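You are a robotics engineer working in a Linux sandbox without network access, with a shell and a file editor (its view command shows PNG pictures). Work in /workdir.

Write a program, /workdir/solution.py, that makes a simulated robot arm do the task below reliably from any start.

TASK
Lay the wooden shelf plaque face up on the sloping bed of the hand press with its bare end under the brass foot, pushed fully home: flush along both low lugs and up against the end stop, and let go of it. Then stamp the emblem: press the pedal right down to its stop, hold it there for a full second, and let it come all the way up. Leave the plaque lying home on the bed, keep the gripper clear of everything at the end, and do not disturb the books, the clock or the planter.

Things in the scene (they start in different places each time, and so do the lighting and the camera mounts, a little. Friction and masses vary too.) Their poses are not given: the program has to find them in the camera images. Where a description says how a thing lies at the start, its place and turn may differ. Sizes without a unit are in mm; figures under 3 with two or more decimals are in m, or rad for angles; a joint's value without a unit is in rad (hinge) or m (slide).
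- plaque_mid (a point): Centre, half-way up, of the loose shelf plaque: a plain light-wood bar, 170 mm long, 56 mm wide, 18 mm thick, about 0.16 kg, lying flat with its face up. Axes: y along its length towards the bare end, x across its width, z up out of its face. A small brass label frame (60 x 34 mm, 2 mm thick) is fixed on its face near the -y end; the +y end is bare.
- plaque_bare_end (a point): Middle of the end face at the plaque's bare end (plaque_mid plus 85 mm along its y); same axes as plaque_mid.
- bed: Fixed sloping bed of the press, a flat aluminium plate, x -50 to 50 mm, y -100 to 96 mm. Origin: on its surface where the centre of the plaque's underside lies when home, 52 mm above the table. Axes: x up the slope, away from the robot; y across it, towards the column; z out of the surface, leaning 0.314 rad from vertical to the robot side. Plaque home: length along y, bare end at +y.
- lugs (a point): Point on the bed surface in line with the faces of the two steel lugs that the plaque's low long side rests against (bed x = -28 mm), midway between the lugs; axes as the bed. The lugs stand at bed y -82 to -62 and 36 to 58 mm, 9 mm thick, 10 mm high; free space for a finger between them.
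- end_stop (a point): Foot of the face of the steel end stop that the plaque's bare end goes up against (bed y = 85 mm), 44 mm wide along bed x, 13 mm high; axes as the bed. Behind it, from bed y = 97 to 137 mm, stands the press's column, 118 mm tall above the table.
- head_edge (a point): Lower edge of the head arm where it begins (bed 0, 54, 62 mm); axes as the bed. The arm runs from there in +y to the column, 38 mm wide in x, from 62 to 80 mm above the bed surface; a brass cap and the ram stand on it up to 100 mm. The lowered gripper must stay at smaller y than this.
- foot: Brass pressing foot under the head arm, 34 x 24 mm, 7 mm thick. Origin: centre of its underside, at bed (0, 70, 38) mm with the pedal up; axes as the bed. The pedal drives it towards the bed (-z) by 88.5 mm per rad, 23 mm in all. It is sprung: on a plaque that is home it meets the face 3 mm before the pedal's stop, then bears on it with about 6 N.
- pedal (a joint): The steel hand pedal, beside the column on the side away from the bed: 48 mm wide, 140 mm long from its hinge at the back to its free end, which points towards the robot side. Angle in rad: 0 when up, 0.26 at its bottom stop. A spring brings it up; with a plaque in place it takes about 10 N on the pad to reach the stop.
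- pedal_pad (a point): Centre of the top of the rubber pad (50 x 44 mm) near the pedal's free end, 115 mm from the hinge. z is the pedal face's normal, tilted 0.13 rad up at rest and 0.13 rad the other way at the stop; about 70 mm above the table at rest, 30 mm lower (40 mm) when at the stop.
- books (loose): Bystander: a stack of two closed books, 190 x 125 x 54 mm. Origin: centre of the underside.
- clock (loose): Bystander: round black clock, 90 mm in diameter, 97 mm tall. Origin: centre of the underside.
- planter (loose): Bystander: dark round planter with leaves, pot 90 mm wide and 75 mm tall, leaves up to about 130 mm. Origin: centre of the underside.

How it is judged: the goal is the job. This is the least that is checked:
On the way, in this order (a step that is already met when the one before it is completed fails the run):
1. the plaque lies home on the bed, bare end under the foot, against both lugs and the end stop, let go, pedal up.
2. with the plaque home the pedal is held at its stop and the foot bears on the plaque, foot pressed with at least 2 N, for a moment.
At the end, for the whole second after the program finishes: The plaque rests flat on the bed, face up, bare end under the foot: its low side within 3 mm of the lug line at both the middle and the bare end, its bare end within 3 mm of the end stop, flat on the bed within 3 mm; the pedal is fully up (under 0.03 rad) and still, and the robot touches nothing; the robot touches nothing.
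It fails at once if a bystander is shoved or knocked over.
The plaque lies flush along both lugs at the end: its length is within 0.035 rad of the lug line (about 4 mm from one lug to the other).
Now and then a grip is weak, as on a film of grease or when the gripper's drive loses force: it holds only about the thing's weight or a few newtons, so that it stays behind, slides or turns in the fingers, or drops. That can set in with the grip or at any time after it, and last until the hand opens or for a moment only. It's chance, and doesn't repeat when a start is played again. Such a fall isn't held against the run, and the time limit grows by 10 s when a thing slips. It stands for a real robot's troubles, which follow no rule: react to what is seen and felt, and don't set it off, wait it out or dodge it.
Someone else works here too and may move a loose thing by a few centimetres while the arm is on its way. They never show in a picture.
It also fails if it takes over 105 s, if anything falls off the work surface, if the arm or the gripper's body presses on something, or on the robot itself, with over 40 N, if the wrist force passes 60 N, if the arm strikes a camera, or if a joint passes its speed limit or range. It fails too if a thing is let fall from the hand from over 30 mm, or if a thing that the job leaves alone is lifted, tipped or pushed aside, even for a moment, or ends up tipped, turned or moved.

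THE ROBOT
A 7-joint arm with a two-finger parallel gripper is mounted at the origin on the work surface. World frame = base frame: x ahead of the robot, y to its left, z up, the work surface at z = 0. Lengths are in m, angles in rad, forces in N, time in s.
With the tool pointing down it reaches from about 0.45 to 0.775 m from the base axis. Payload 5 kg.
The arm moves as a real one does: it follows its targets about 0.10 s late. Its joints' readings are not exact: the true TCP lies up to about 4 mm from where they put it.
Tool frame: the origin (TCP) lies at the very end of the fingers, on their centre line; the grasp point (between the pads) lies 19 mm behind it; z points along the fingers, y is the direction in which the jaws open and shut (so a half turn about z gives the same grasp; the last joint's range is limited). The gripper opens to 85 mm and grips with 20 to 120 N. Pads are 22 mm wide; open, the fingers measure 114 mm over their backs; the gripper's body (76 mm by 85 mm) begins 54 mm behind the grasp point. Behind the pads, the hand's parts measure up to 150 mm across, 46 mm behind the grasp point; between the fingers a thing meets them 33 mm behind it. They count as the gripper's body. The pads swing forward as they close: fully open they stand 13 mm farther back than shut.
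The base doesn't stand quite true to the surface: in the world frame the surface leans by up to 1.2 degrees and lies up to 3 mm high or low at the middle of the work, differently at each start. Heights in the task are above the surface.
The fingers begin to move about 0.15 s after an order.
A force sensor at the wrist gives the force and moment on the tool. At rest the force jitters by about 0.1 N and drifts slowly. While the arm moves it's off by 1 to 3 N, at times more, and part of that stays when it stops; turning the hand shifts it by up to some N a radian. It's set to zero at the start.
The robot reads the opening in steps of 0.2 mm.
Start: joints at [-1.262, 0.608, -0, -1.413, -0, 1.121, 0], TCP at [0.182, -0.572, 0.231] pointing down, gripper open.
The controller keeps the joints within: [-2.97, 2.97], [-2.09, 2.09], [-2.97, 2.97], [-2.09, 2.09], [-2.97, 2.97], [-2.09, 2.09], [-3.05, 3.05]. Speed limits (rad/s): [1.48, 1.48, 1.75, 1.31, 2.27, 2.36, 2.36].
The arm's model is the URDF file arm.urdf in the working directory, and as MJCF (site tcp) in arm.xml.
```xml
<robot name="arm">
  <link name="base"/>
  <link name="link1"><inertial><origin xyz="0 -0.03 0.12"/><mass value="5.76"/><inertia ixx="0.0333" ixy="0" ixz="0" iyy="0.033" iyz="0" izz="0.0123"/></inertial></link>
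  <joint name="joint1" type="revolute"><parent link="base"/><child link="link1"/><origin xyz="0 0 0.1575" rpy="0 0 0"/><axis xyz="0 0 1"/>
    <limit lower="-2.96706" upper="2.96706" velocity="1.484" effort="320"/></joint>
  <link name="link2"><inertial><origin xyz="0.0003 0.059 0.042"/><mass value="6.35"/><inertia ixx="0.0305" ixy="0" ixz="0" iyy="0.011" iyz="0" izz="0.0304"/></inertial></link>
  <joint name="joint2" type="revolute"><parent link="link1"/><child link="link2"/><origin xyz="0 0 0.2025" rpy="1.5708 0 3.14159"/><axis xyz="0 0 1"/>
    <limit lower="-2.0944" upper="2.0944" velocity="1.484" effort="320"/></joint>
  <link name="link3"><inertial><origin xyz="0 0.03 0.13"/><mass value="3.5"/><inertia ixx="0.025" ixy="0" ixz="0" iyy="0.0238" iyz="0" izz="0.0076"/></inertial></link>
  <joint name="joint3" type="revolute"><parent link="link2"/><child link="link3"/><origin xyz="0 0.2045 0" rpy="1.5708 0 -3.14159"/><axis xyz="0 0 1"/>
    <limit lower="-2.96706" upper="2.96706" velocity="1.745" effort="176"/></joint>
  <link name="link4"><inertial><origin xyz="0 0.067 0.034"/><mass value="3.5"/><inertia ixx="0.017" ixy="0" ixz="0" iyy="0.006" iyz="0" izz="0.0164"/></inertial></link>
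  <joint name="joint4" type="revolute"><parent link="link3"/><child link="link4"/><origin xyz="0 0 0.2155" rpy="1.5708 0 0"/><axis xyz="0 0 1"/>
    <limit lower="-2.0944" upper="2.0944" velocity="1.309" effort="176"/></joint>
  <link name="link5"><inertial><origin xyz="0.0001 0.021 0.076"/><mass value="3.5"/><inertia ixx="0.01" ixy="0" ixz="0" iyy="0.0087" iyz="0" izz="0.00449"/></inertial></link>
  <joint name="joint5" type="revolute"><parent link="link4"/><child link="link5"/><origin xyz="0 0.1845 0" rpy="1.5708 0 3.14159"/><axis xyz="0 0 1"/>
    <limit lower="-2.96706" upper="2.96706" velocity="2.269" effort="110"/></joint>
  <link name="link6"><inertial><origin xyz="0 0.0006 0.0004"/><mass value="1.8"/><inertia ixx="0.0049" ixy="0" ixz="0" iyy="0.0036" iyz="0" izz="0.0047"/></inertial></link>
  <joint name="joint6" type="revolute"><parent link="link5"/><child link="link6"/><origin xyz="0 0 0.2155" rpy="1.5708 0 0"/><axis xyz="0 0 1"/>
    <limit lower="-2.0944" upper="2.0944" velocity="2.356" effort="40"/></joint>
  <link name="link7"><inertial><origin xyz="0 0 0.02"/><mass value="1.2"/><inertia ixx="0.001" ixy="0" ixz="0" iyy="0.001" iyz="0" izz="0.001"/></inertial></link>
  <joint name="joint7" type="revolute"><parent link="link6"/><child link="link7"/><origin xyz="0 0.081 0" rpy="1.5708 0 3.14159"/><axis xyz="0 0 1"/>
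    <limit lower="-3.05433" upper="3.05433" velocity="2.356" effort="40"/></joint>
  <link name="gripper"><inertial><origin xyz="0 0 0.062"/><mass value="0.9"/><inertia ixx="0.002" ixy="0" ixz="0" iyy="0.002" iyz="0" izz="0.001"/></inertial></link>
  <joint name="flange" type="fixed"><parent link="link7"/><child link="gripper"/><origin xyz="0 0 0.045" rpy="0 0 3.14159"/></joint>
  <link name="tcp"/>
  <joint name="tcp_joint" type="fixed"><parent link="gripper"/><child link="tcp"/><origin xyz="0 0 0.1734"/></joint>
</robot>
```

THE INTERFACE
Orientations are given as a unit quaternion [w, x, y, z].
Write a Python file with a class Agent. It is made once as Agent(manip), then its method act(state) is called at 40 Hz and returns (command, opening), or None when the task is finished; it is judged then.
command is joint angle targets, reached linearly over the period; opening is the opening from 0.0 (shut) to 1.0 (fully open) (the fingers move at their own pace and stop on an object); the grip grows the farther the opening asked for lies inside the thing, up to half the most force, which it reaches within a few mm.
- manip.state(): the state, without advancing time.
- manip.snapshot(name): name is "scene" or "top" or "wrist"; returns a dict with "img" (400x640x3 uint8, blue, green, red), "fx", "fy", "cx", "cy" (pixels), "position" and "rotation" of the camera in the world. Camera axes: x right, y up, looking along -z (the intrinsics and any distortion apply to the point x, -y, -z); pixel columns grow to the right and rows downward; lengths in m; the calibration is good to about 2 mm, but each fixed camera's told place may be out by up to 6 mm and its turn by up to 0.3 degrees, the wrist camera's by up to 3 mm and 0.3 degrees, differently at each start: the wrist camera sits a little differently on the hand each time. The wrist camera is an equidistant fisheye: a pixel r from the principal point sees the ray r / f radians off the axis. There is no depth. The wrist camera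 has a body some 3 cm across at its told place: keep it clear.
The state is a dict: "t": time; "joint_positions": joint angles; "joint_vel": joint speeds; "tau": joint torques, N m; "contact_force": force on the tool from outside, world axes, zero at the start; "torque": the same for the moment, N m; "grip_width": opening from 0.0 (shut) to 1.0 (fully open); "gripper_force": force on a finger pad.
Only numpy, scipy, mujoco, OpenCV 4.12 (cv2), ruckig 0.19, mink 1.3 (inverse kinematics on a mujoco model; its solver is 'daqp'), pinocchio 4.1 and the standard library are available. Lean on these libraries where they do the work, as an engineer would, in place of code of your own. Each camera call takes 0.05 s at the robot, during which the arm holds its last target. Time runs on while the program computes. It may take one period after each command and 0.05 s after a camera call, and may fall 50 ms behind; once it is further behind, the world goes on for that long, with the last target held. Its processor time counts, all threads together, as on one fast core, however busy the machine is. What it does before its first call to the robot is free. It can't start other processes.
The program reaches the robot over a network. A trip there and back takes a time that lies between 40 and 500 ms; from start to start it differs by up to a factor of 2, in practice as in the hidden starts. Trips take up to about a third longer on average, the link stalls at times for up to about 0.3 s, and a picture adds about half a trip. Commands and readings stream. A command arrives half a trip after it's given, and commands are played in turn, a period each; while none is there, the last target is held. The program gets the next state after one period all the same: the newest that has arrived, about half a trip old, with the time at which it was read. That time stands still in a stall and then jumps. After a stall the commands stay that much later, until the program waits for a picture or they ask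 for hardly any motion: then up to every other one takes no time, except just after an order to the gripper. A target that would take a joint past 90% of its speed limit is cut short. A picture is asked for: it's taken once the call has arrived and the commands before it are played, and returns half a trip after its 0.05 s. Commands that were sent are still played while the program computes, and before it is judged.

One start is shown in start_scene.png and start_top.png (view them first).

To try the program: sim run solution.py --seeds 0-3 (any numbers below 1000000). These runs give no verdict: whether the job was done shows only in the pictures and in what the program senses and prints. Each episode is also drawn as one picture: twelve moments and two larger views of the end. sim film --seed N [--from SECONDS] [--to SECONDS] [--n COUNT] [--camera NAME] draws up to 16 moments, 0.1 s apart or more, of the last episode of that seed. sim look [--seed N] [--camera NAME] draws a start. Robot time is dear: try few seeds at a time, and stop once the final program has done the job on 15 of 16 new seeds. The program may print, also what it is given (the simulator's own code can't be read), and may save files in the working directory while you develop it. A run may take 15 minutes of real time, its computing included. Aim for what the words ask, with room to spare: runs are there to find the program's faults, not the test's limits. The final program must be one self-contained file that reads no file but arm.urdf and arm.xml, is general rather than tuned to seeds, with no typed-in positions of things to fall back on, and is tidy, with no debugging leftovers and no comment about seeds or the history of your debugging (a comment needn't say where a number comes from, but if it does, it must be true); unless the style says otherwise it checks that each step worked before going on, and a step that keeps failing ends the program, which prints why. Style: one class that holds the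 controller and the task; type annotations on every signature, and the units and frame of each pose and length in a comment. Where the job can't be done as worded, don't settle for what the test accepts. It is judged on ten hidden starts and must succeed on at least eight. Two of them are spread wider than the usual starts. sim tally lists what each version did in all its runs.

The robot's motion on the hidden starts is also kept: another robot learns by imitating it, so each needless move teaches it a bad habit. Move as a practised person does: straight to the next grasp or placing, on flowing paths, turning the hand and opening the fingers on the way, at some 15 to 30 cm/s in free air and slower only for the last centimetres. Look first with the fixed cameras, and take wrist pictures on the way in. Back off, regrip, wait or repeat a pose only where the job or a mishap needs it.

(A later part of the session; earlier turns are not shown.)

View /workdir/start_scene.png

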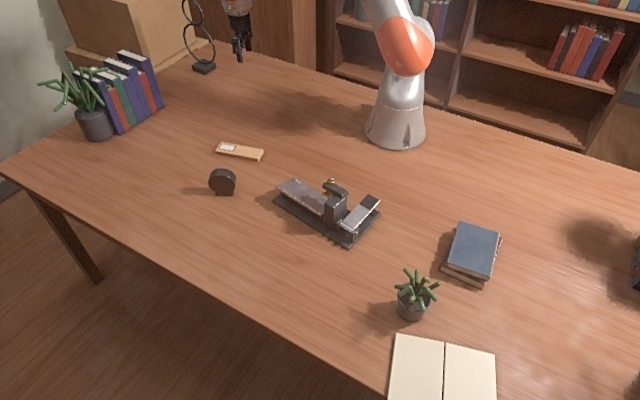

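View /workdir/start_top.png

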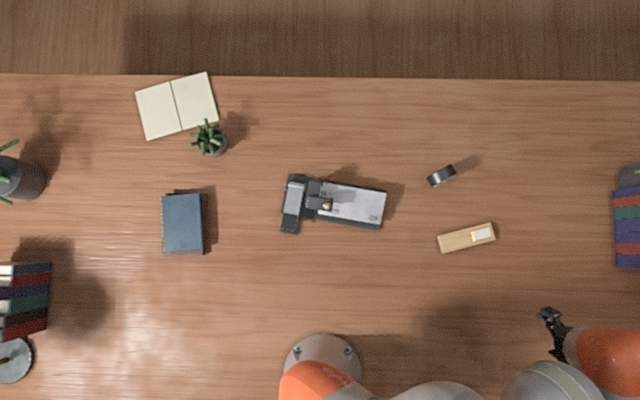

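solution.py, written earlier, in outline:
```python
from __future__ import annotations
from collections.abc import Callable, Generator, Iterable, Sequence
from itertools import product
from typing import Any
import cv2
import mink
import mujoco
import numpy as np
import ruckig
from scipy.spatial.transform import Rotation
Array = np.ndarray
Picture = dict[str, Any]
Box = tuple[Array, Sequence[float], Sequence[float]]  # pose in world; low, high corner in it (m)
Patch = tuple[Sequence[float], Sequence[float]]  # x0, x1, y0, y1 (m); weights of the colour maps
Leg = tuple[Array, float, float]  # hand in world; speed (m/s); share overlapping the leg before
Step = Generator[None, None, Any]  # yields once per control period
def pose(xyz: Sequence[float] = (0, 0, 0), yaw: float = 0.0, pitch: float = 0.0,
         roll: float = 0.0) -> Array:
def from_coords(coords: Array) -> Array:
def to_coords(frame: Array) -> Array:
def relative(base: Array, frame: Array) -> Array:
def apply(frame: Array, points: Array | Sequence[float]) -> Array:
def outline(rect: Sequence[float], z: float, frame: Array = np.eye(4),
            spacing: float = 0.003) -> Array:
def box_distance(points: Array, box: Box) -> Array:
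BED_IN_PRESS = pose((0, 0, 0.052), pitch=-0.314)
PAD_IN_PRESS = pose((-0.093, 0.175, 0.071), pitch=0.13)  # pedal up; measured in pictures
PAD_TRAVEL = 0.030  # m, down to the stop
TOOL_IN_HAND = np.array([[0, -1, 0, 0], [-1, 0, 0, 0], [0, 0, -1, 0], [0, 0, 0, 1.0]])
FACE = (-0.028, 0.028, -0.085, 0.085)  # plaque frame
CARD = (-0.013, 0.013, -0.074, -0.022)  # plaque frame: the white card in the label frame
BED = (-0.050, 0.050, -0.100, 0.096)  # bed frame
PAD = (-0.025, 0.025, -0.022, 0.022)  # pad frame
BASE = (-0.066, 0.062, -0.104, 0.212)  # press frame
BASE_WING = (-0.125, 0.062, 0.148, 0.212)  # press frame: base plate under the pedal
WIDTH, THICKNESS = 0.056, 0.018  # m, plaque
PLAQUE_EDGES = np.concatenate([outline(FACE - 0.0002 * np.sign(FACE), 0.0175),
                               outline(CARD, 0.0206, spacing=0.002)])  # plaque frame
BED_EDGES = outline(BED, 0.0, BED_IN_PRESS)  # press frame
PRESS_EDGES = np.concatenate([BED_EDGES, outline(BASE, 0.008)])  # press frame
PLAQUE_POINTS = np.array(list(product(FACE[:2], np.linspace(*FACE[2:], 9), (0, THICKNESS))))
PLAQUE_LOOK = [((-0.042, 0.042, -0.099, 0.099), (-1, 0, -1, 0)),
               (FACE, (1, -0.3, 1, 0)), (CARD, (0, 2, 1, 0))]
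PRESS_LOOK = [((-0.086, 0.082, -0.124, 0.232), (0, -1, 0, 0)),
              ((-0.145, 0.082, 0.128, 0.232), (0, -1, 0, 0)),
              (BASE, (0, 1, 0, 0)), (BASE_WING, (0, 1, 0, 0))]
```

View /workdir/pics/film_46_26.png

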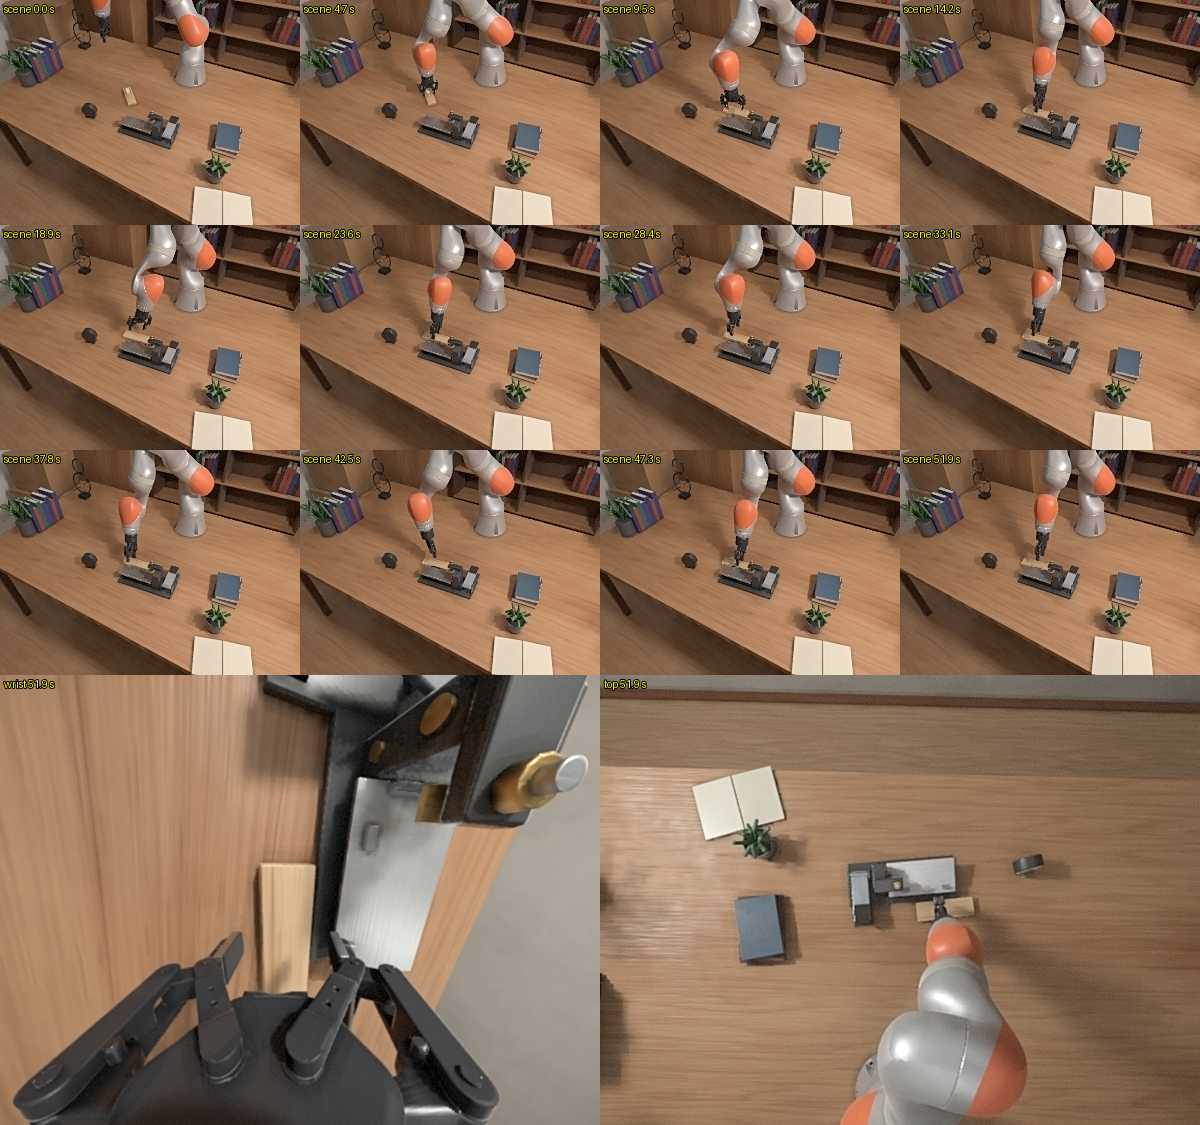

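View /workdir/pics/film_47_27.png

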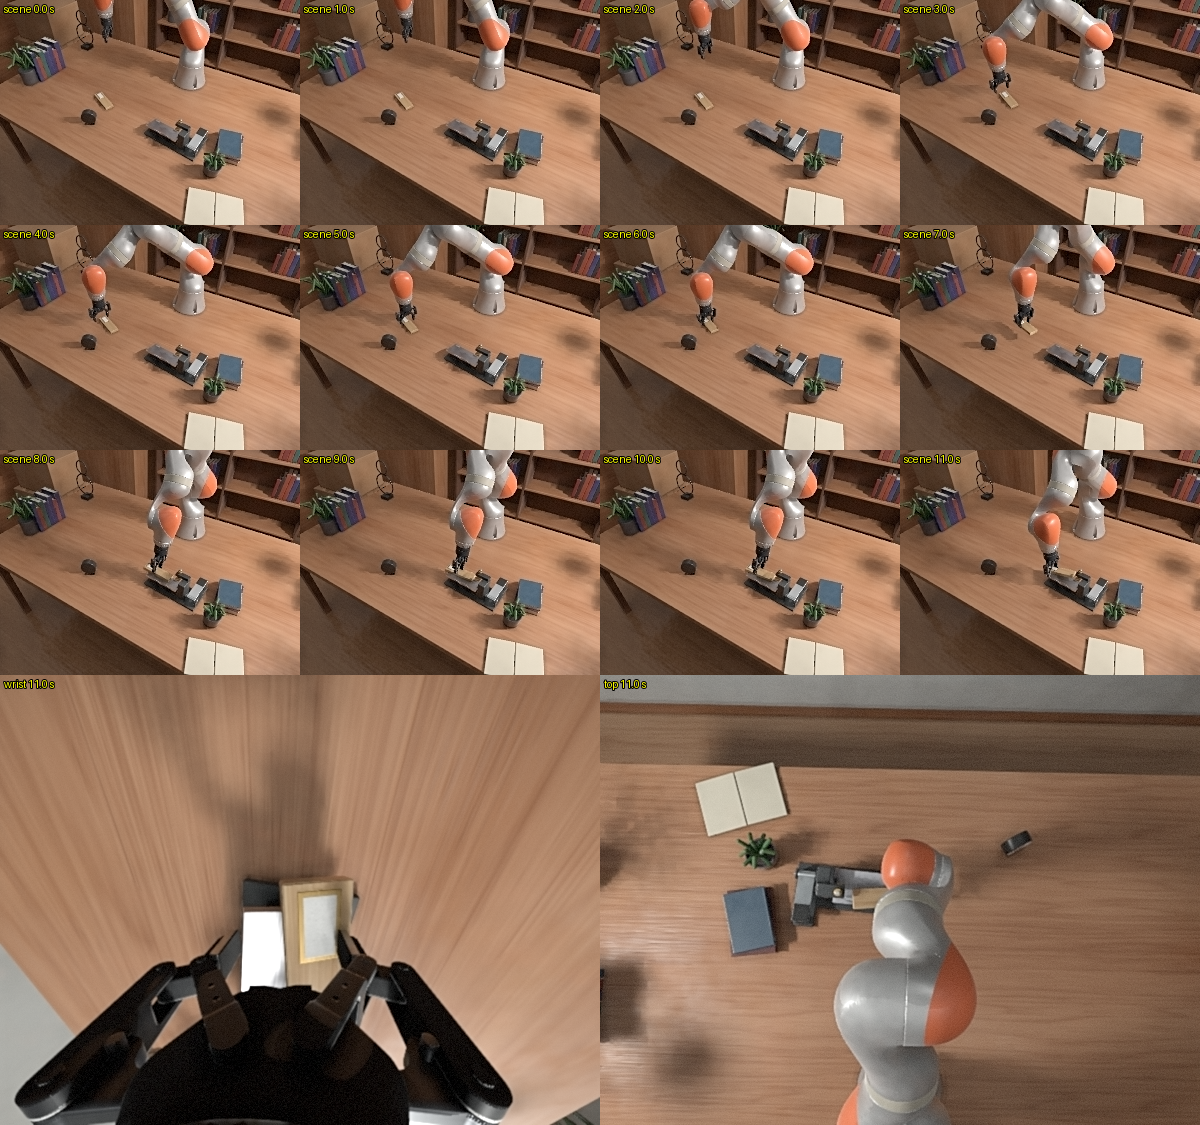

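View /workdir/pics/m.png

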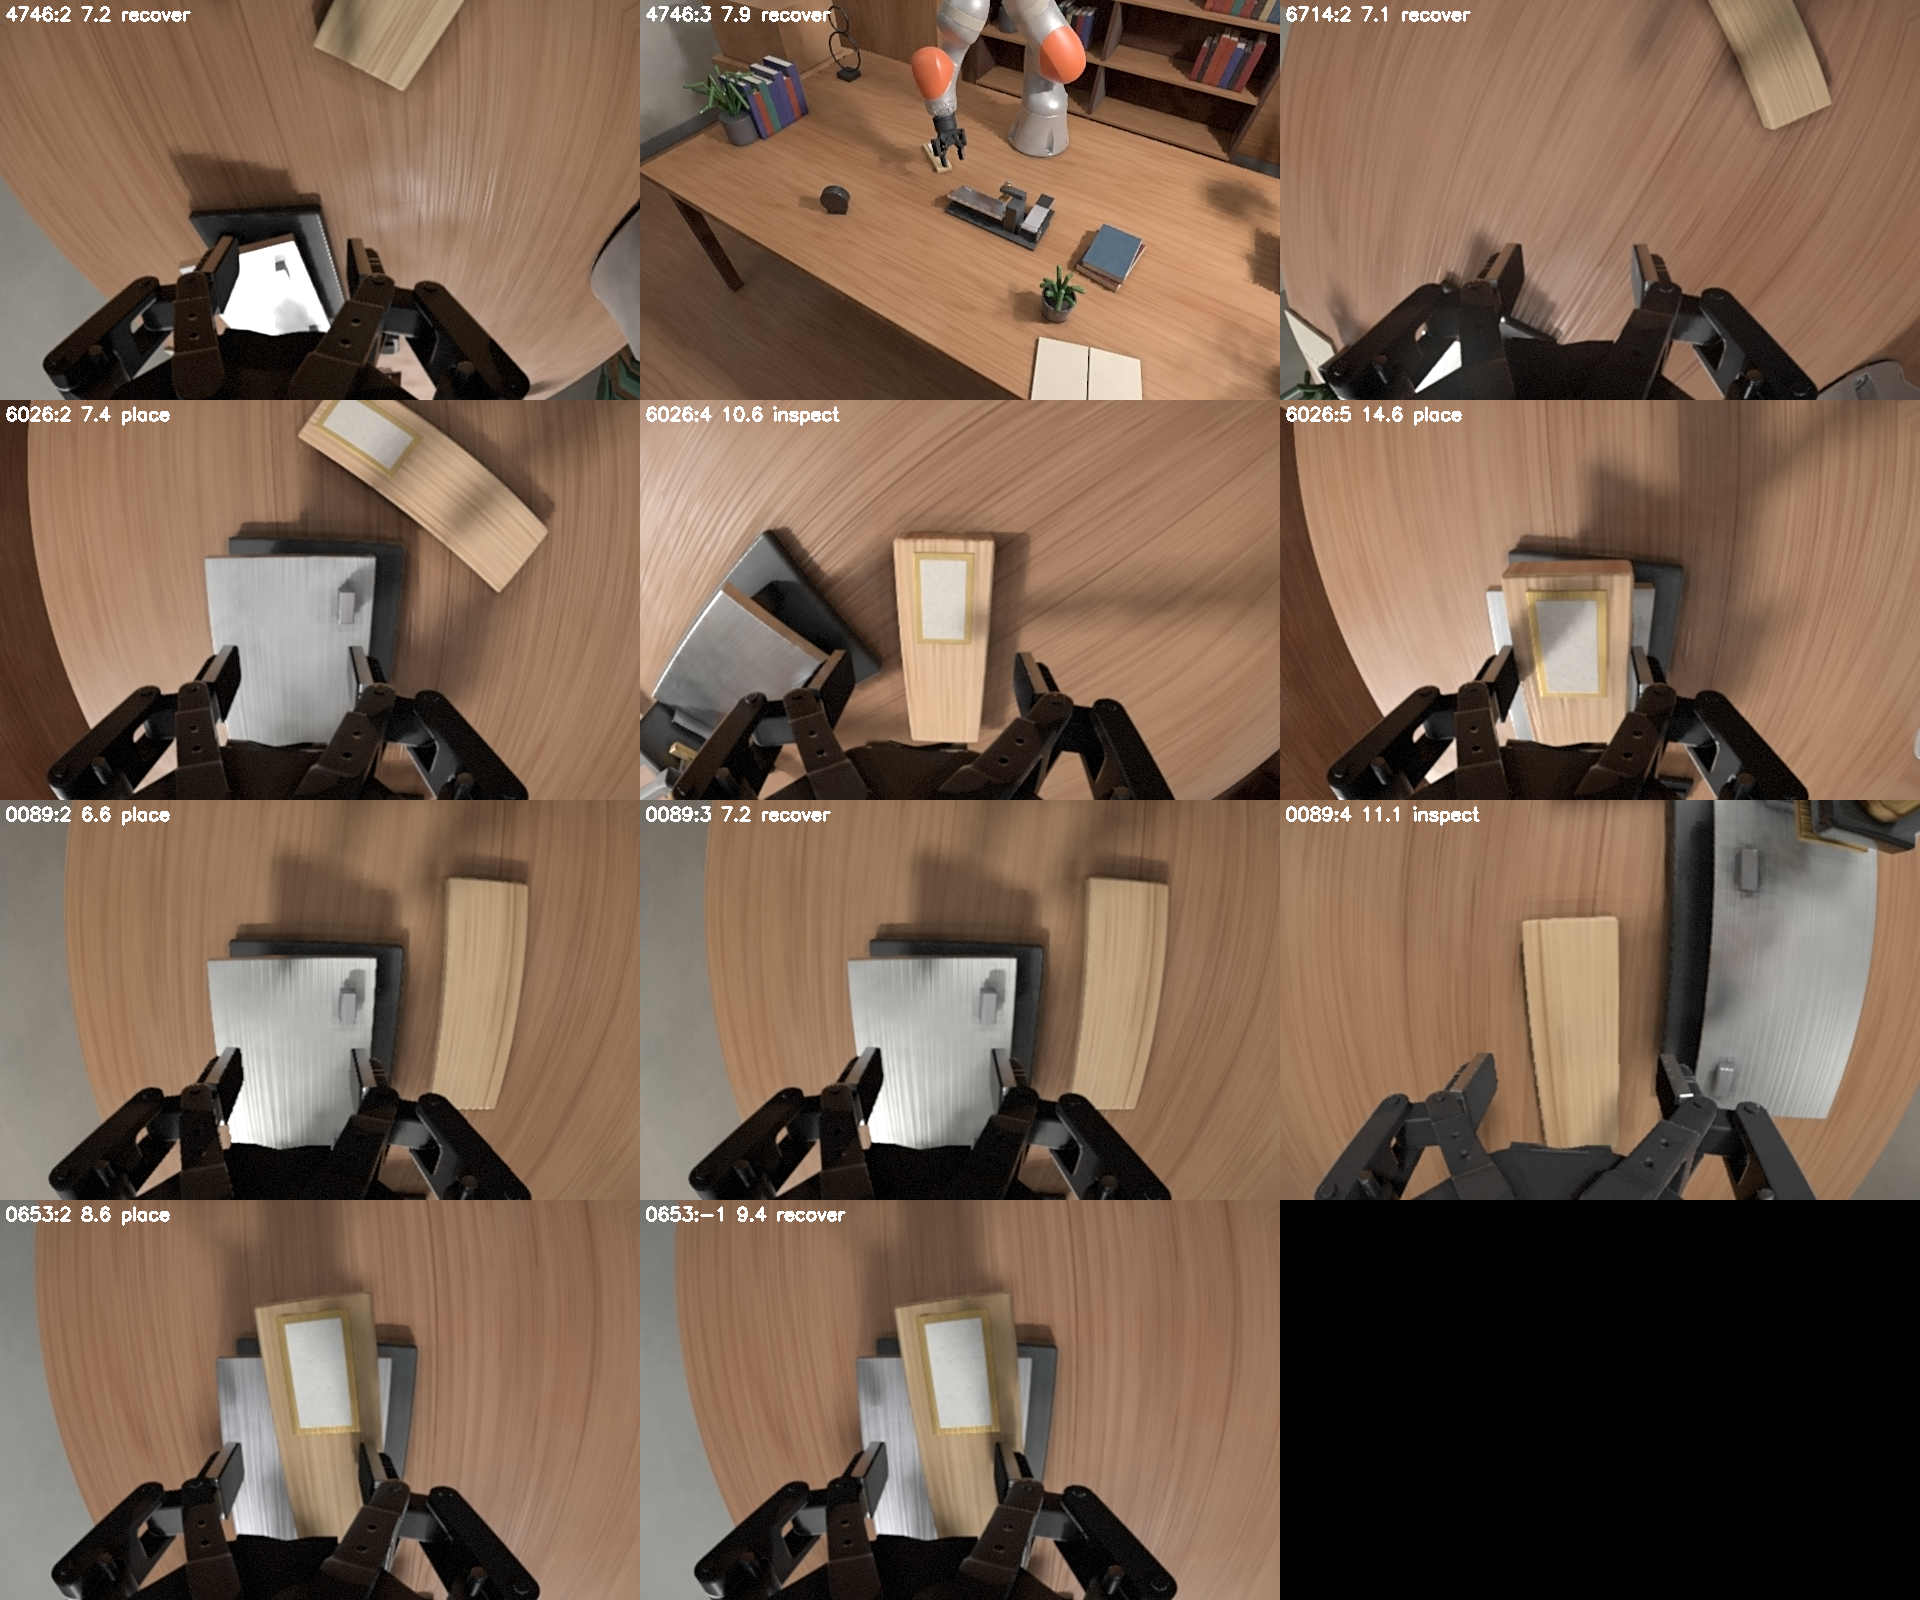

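```bash
cd /workdir; cat > dev/e6.py <<'E'
import sys,pickle,glob,time;sys.path.insert(0,'.')
from solution import *
np.set_printoptions(suppress=True,precision=1,linewidth=200)
for fn in sorted(glob.glob('data/run_*'))[2:]:
    log,pics=pickle.load(open(fn,'rb'))
    class M:
        def state(s):return pics[0]['state']
    a=Agent(M())
    for k,c in enumerate(pics[1:],1):
        if c['tag']!='inspect' or pics[k-1]['tag']!='place':continue
        L=[l for l in log if pics[k-1]['state']['t']<l[3]['t']<c['state']['t'] and l[0]=='release' and l[3]['gripper_force']>15]
        if not L:continue
        st=L[-1][3];r=pics[k-1]['state'];a.state=st;B=L[-1][4]@BED_IN_PRESS
        F=(st['contact_force']-r['contact_force'])@B[:3,:3];T=(st['torque']-r['torque'])@B[:3,:3];ps=apply(relative(B,a.hand()),(0,0,.195));Mz=(T+np.cross(ps-(0,-.012,0),F))
        p=prepare(c,True);a.state=c['state'];p['screens']=hand_boxes(a.hand(),a.width());a.press=c['press'];a.bed_seen=True;a.measure_press(p,a.bed());a.plaque=a.bed();a.measure_plaque(p)
        print(fn[-13:-4],F,Mz*100,to_coords(relative(a.bed(),a.plaque))[:4]*1e3,to_coords(c['grasp'])[[1,5]]*1e3)
log,pics=pickle.load(open(glob.glob('data/run_*0230466026.pkl')[0],'rb'))
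cv2.imwrite('pics/m.png',np.hstack([cv2.resize(pics[i]['img'][40:300,190:410],None,fx=4,fy=4,interpolation=2) for i in (6,8)]))
E
python dev/e6.py
```

View /workdir/pics/m.png

```text
086541288 [ 8.1 -6.4 -2.4] [-29.3  -4.8 -57.9] [-0.5  0.3  0.2  0.1] [-10.1  -0.9]
386549366 [10.4 -8.5 -0.8] [  3.4  -5.5 -28.8] [ 0.5  0.1 -0.6 -1. ] [-9.6 -1.8]
387455730 [ 6.4 -6.8  2.9] [  3.7   8.6 -21.9] [ 0.   0.1 -0.4 -0.5] [ 12.8 154.3]
689644610 [10.2 -7.1 -4. ] [-17.1  -8.1   1.1] [ 0.2  0.5  0.4 -0.5] [-10.2   3.6]
417093831 [ 4.7 -8.2 28.1] [-16.4 -65.8 -26.5] [ 0.   0.   0.5 -0.7] [ -21.1 -201.6]
483098324 [10.3 -5.9 -0.6] [  4.   -5.5 -65.2] [ 0.2  0.3 -0.6  1.8] [ -9.2 142.8]
542920146 [ 6.1 -7.   2.9] [ -1.6   6.9 -47.9] [ 0.1  0.2 -1.2  4.6] [-34.4 145.1]
544717566 [ 24.7 -15.2  -5.1] [ -9.8 -21.6 -20.2] [-0.1  1.2  0.2  0.1] [-30.7 506.5]
232866648 [ 6.  -6.6  3.3] [-4.3 11.  40.2] [ 0.5  0.7 -0.9  5.2] [-10.   -1.9]
256343557 [ 7.3 -9.7 -0.3] [  7.6 -13.7  10.1] [-0.4  0.1  0.1  2.7] [ -21.7 -202.1]
285945439 [ 7.6 -8.8 -1.6] [-3.7 -5.9 34.5] [ 0.3  0.5 -0.2  0. ] [-9.8 -1.1]
394436015 [ 8.8 -9.2 -3.3] [-10.2  -6.5  36.1] [ 0.2  0.3 -0.3 -1. ] [-9.6 -0.7]
884557772 [ 6.4 -8.7 -1.8] [-10.2  -2.3  30.1] [-0.1  0.3  0.5 -1.4] [-10.   -1.6]
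138014137 [ 6.3 -7.1  2.6] [ 11.5   0.8 -48.2] [ 0.1  0.5 -1.   0.3] [-34.  298.4]
870103232 [ 7.7 -9.2  3.6] [-2.2  6.5 51.6] [ 0.6  0.3 -0.5  1.9] [-9.9 -3.4]
665778033 [ 7.2 -9.4  4.5] [2.2 8.  3.8] [-0.   0.6 -1.1  0.4] [-10.    1.7]
807646714 [  2.9 -12.8  31.1] [  7.8 -55.2  36.5] [-0.3  0.5 -0.3  1.2] [-9.8  1.4]
553216613 [ 5.8 -8.3 22.6] [-13.7  59.7  52.8] [ 0.9  0.7  0.2 -0.6] [-10.    2.1]
996749767 [ 6.8 -7.7  2.6] [  7.3   6.2 -44.6] [-0.   0.1 -0.3 -1.8] [ 2.  -0.3]
263484746 [ 8.4 -7.5 -0. ] [-11.    3.6 -62.1] [-0.6  1.1 -0.4 -1.3] [-34.3 453.8]
230466026 [ 8.6 -8.   3.9] [ -5.   11.2 -61.6] [ 0.6  2.9 -1.4  5. ] [-34.4 152.1]
230466026 [  6.9 -10.1   3. ] [  9.6  -2.6 -40.8] [ 0.1  0.7 -1.6 12.2] [-10.    4.2]
```

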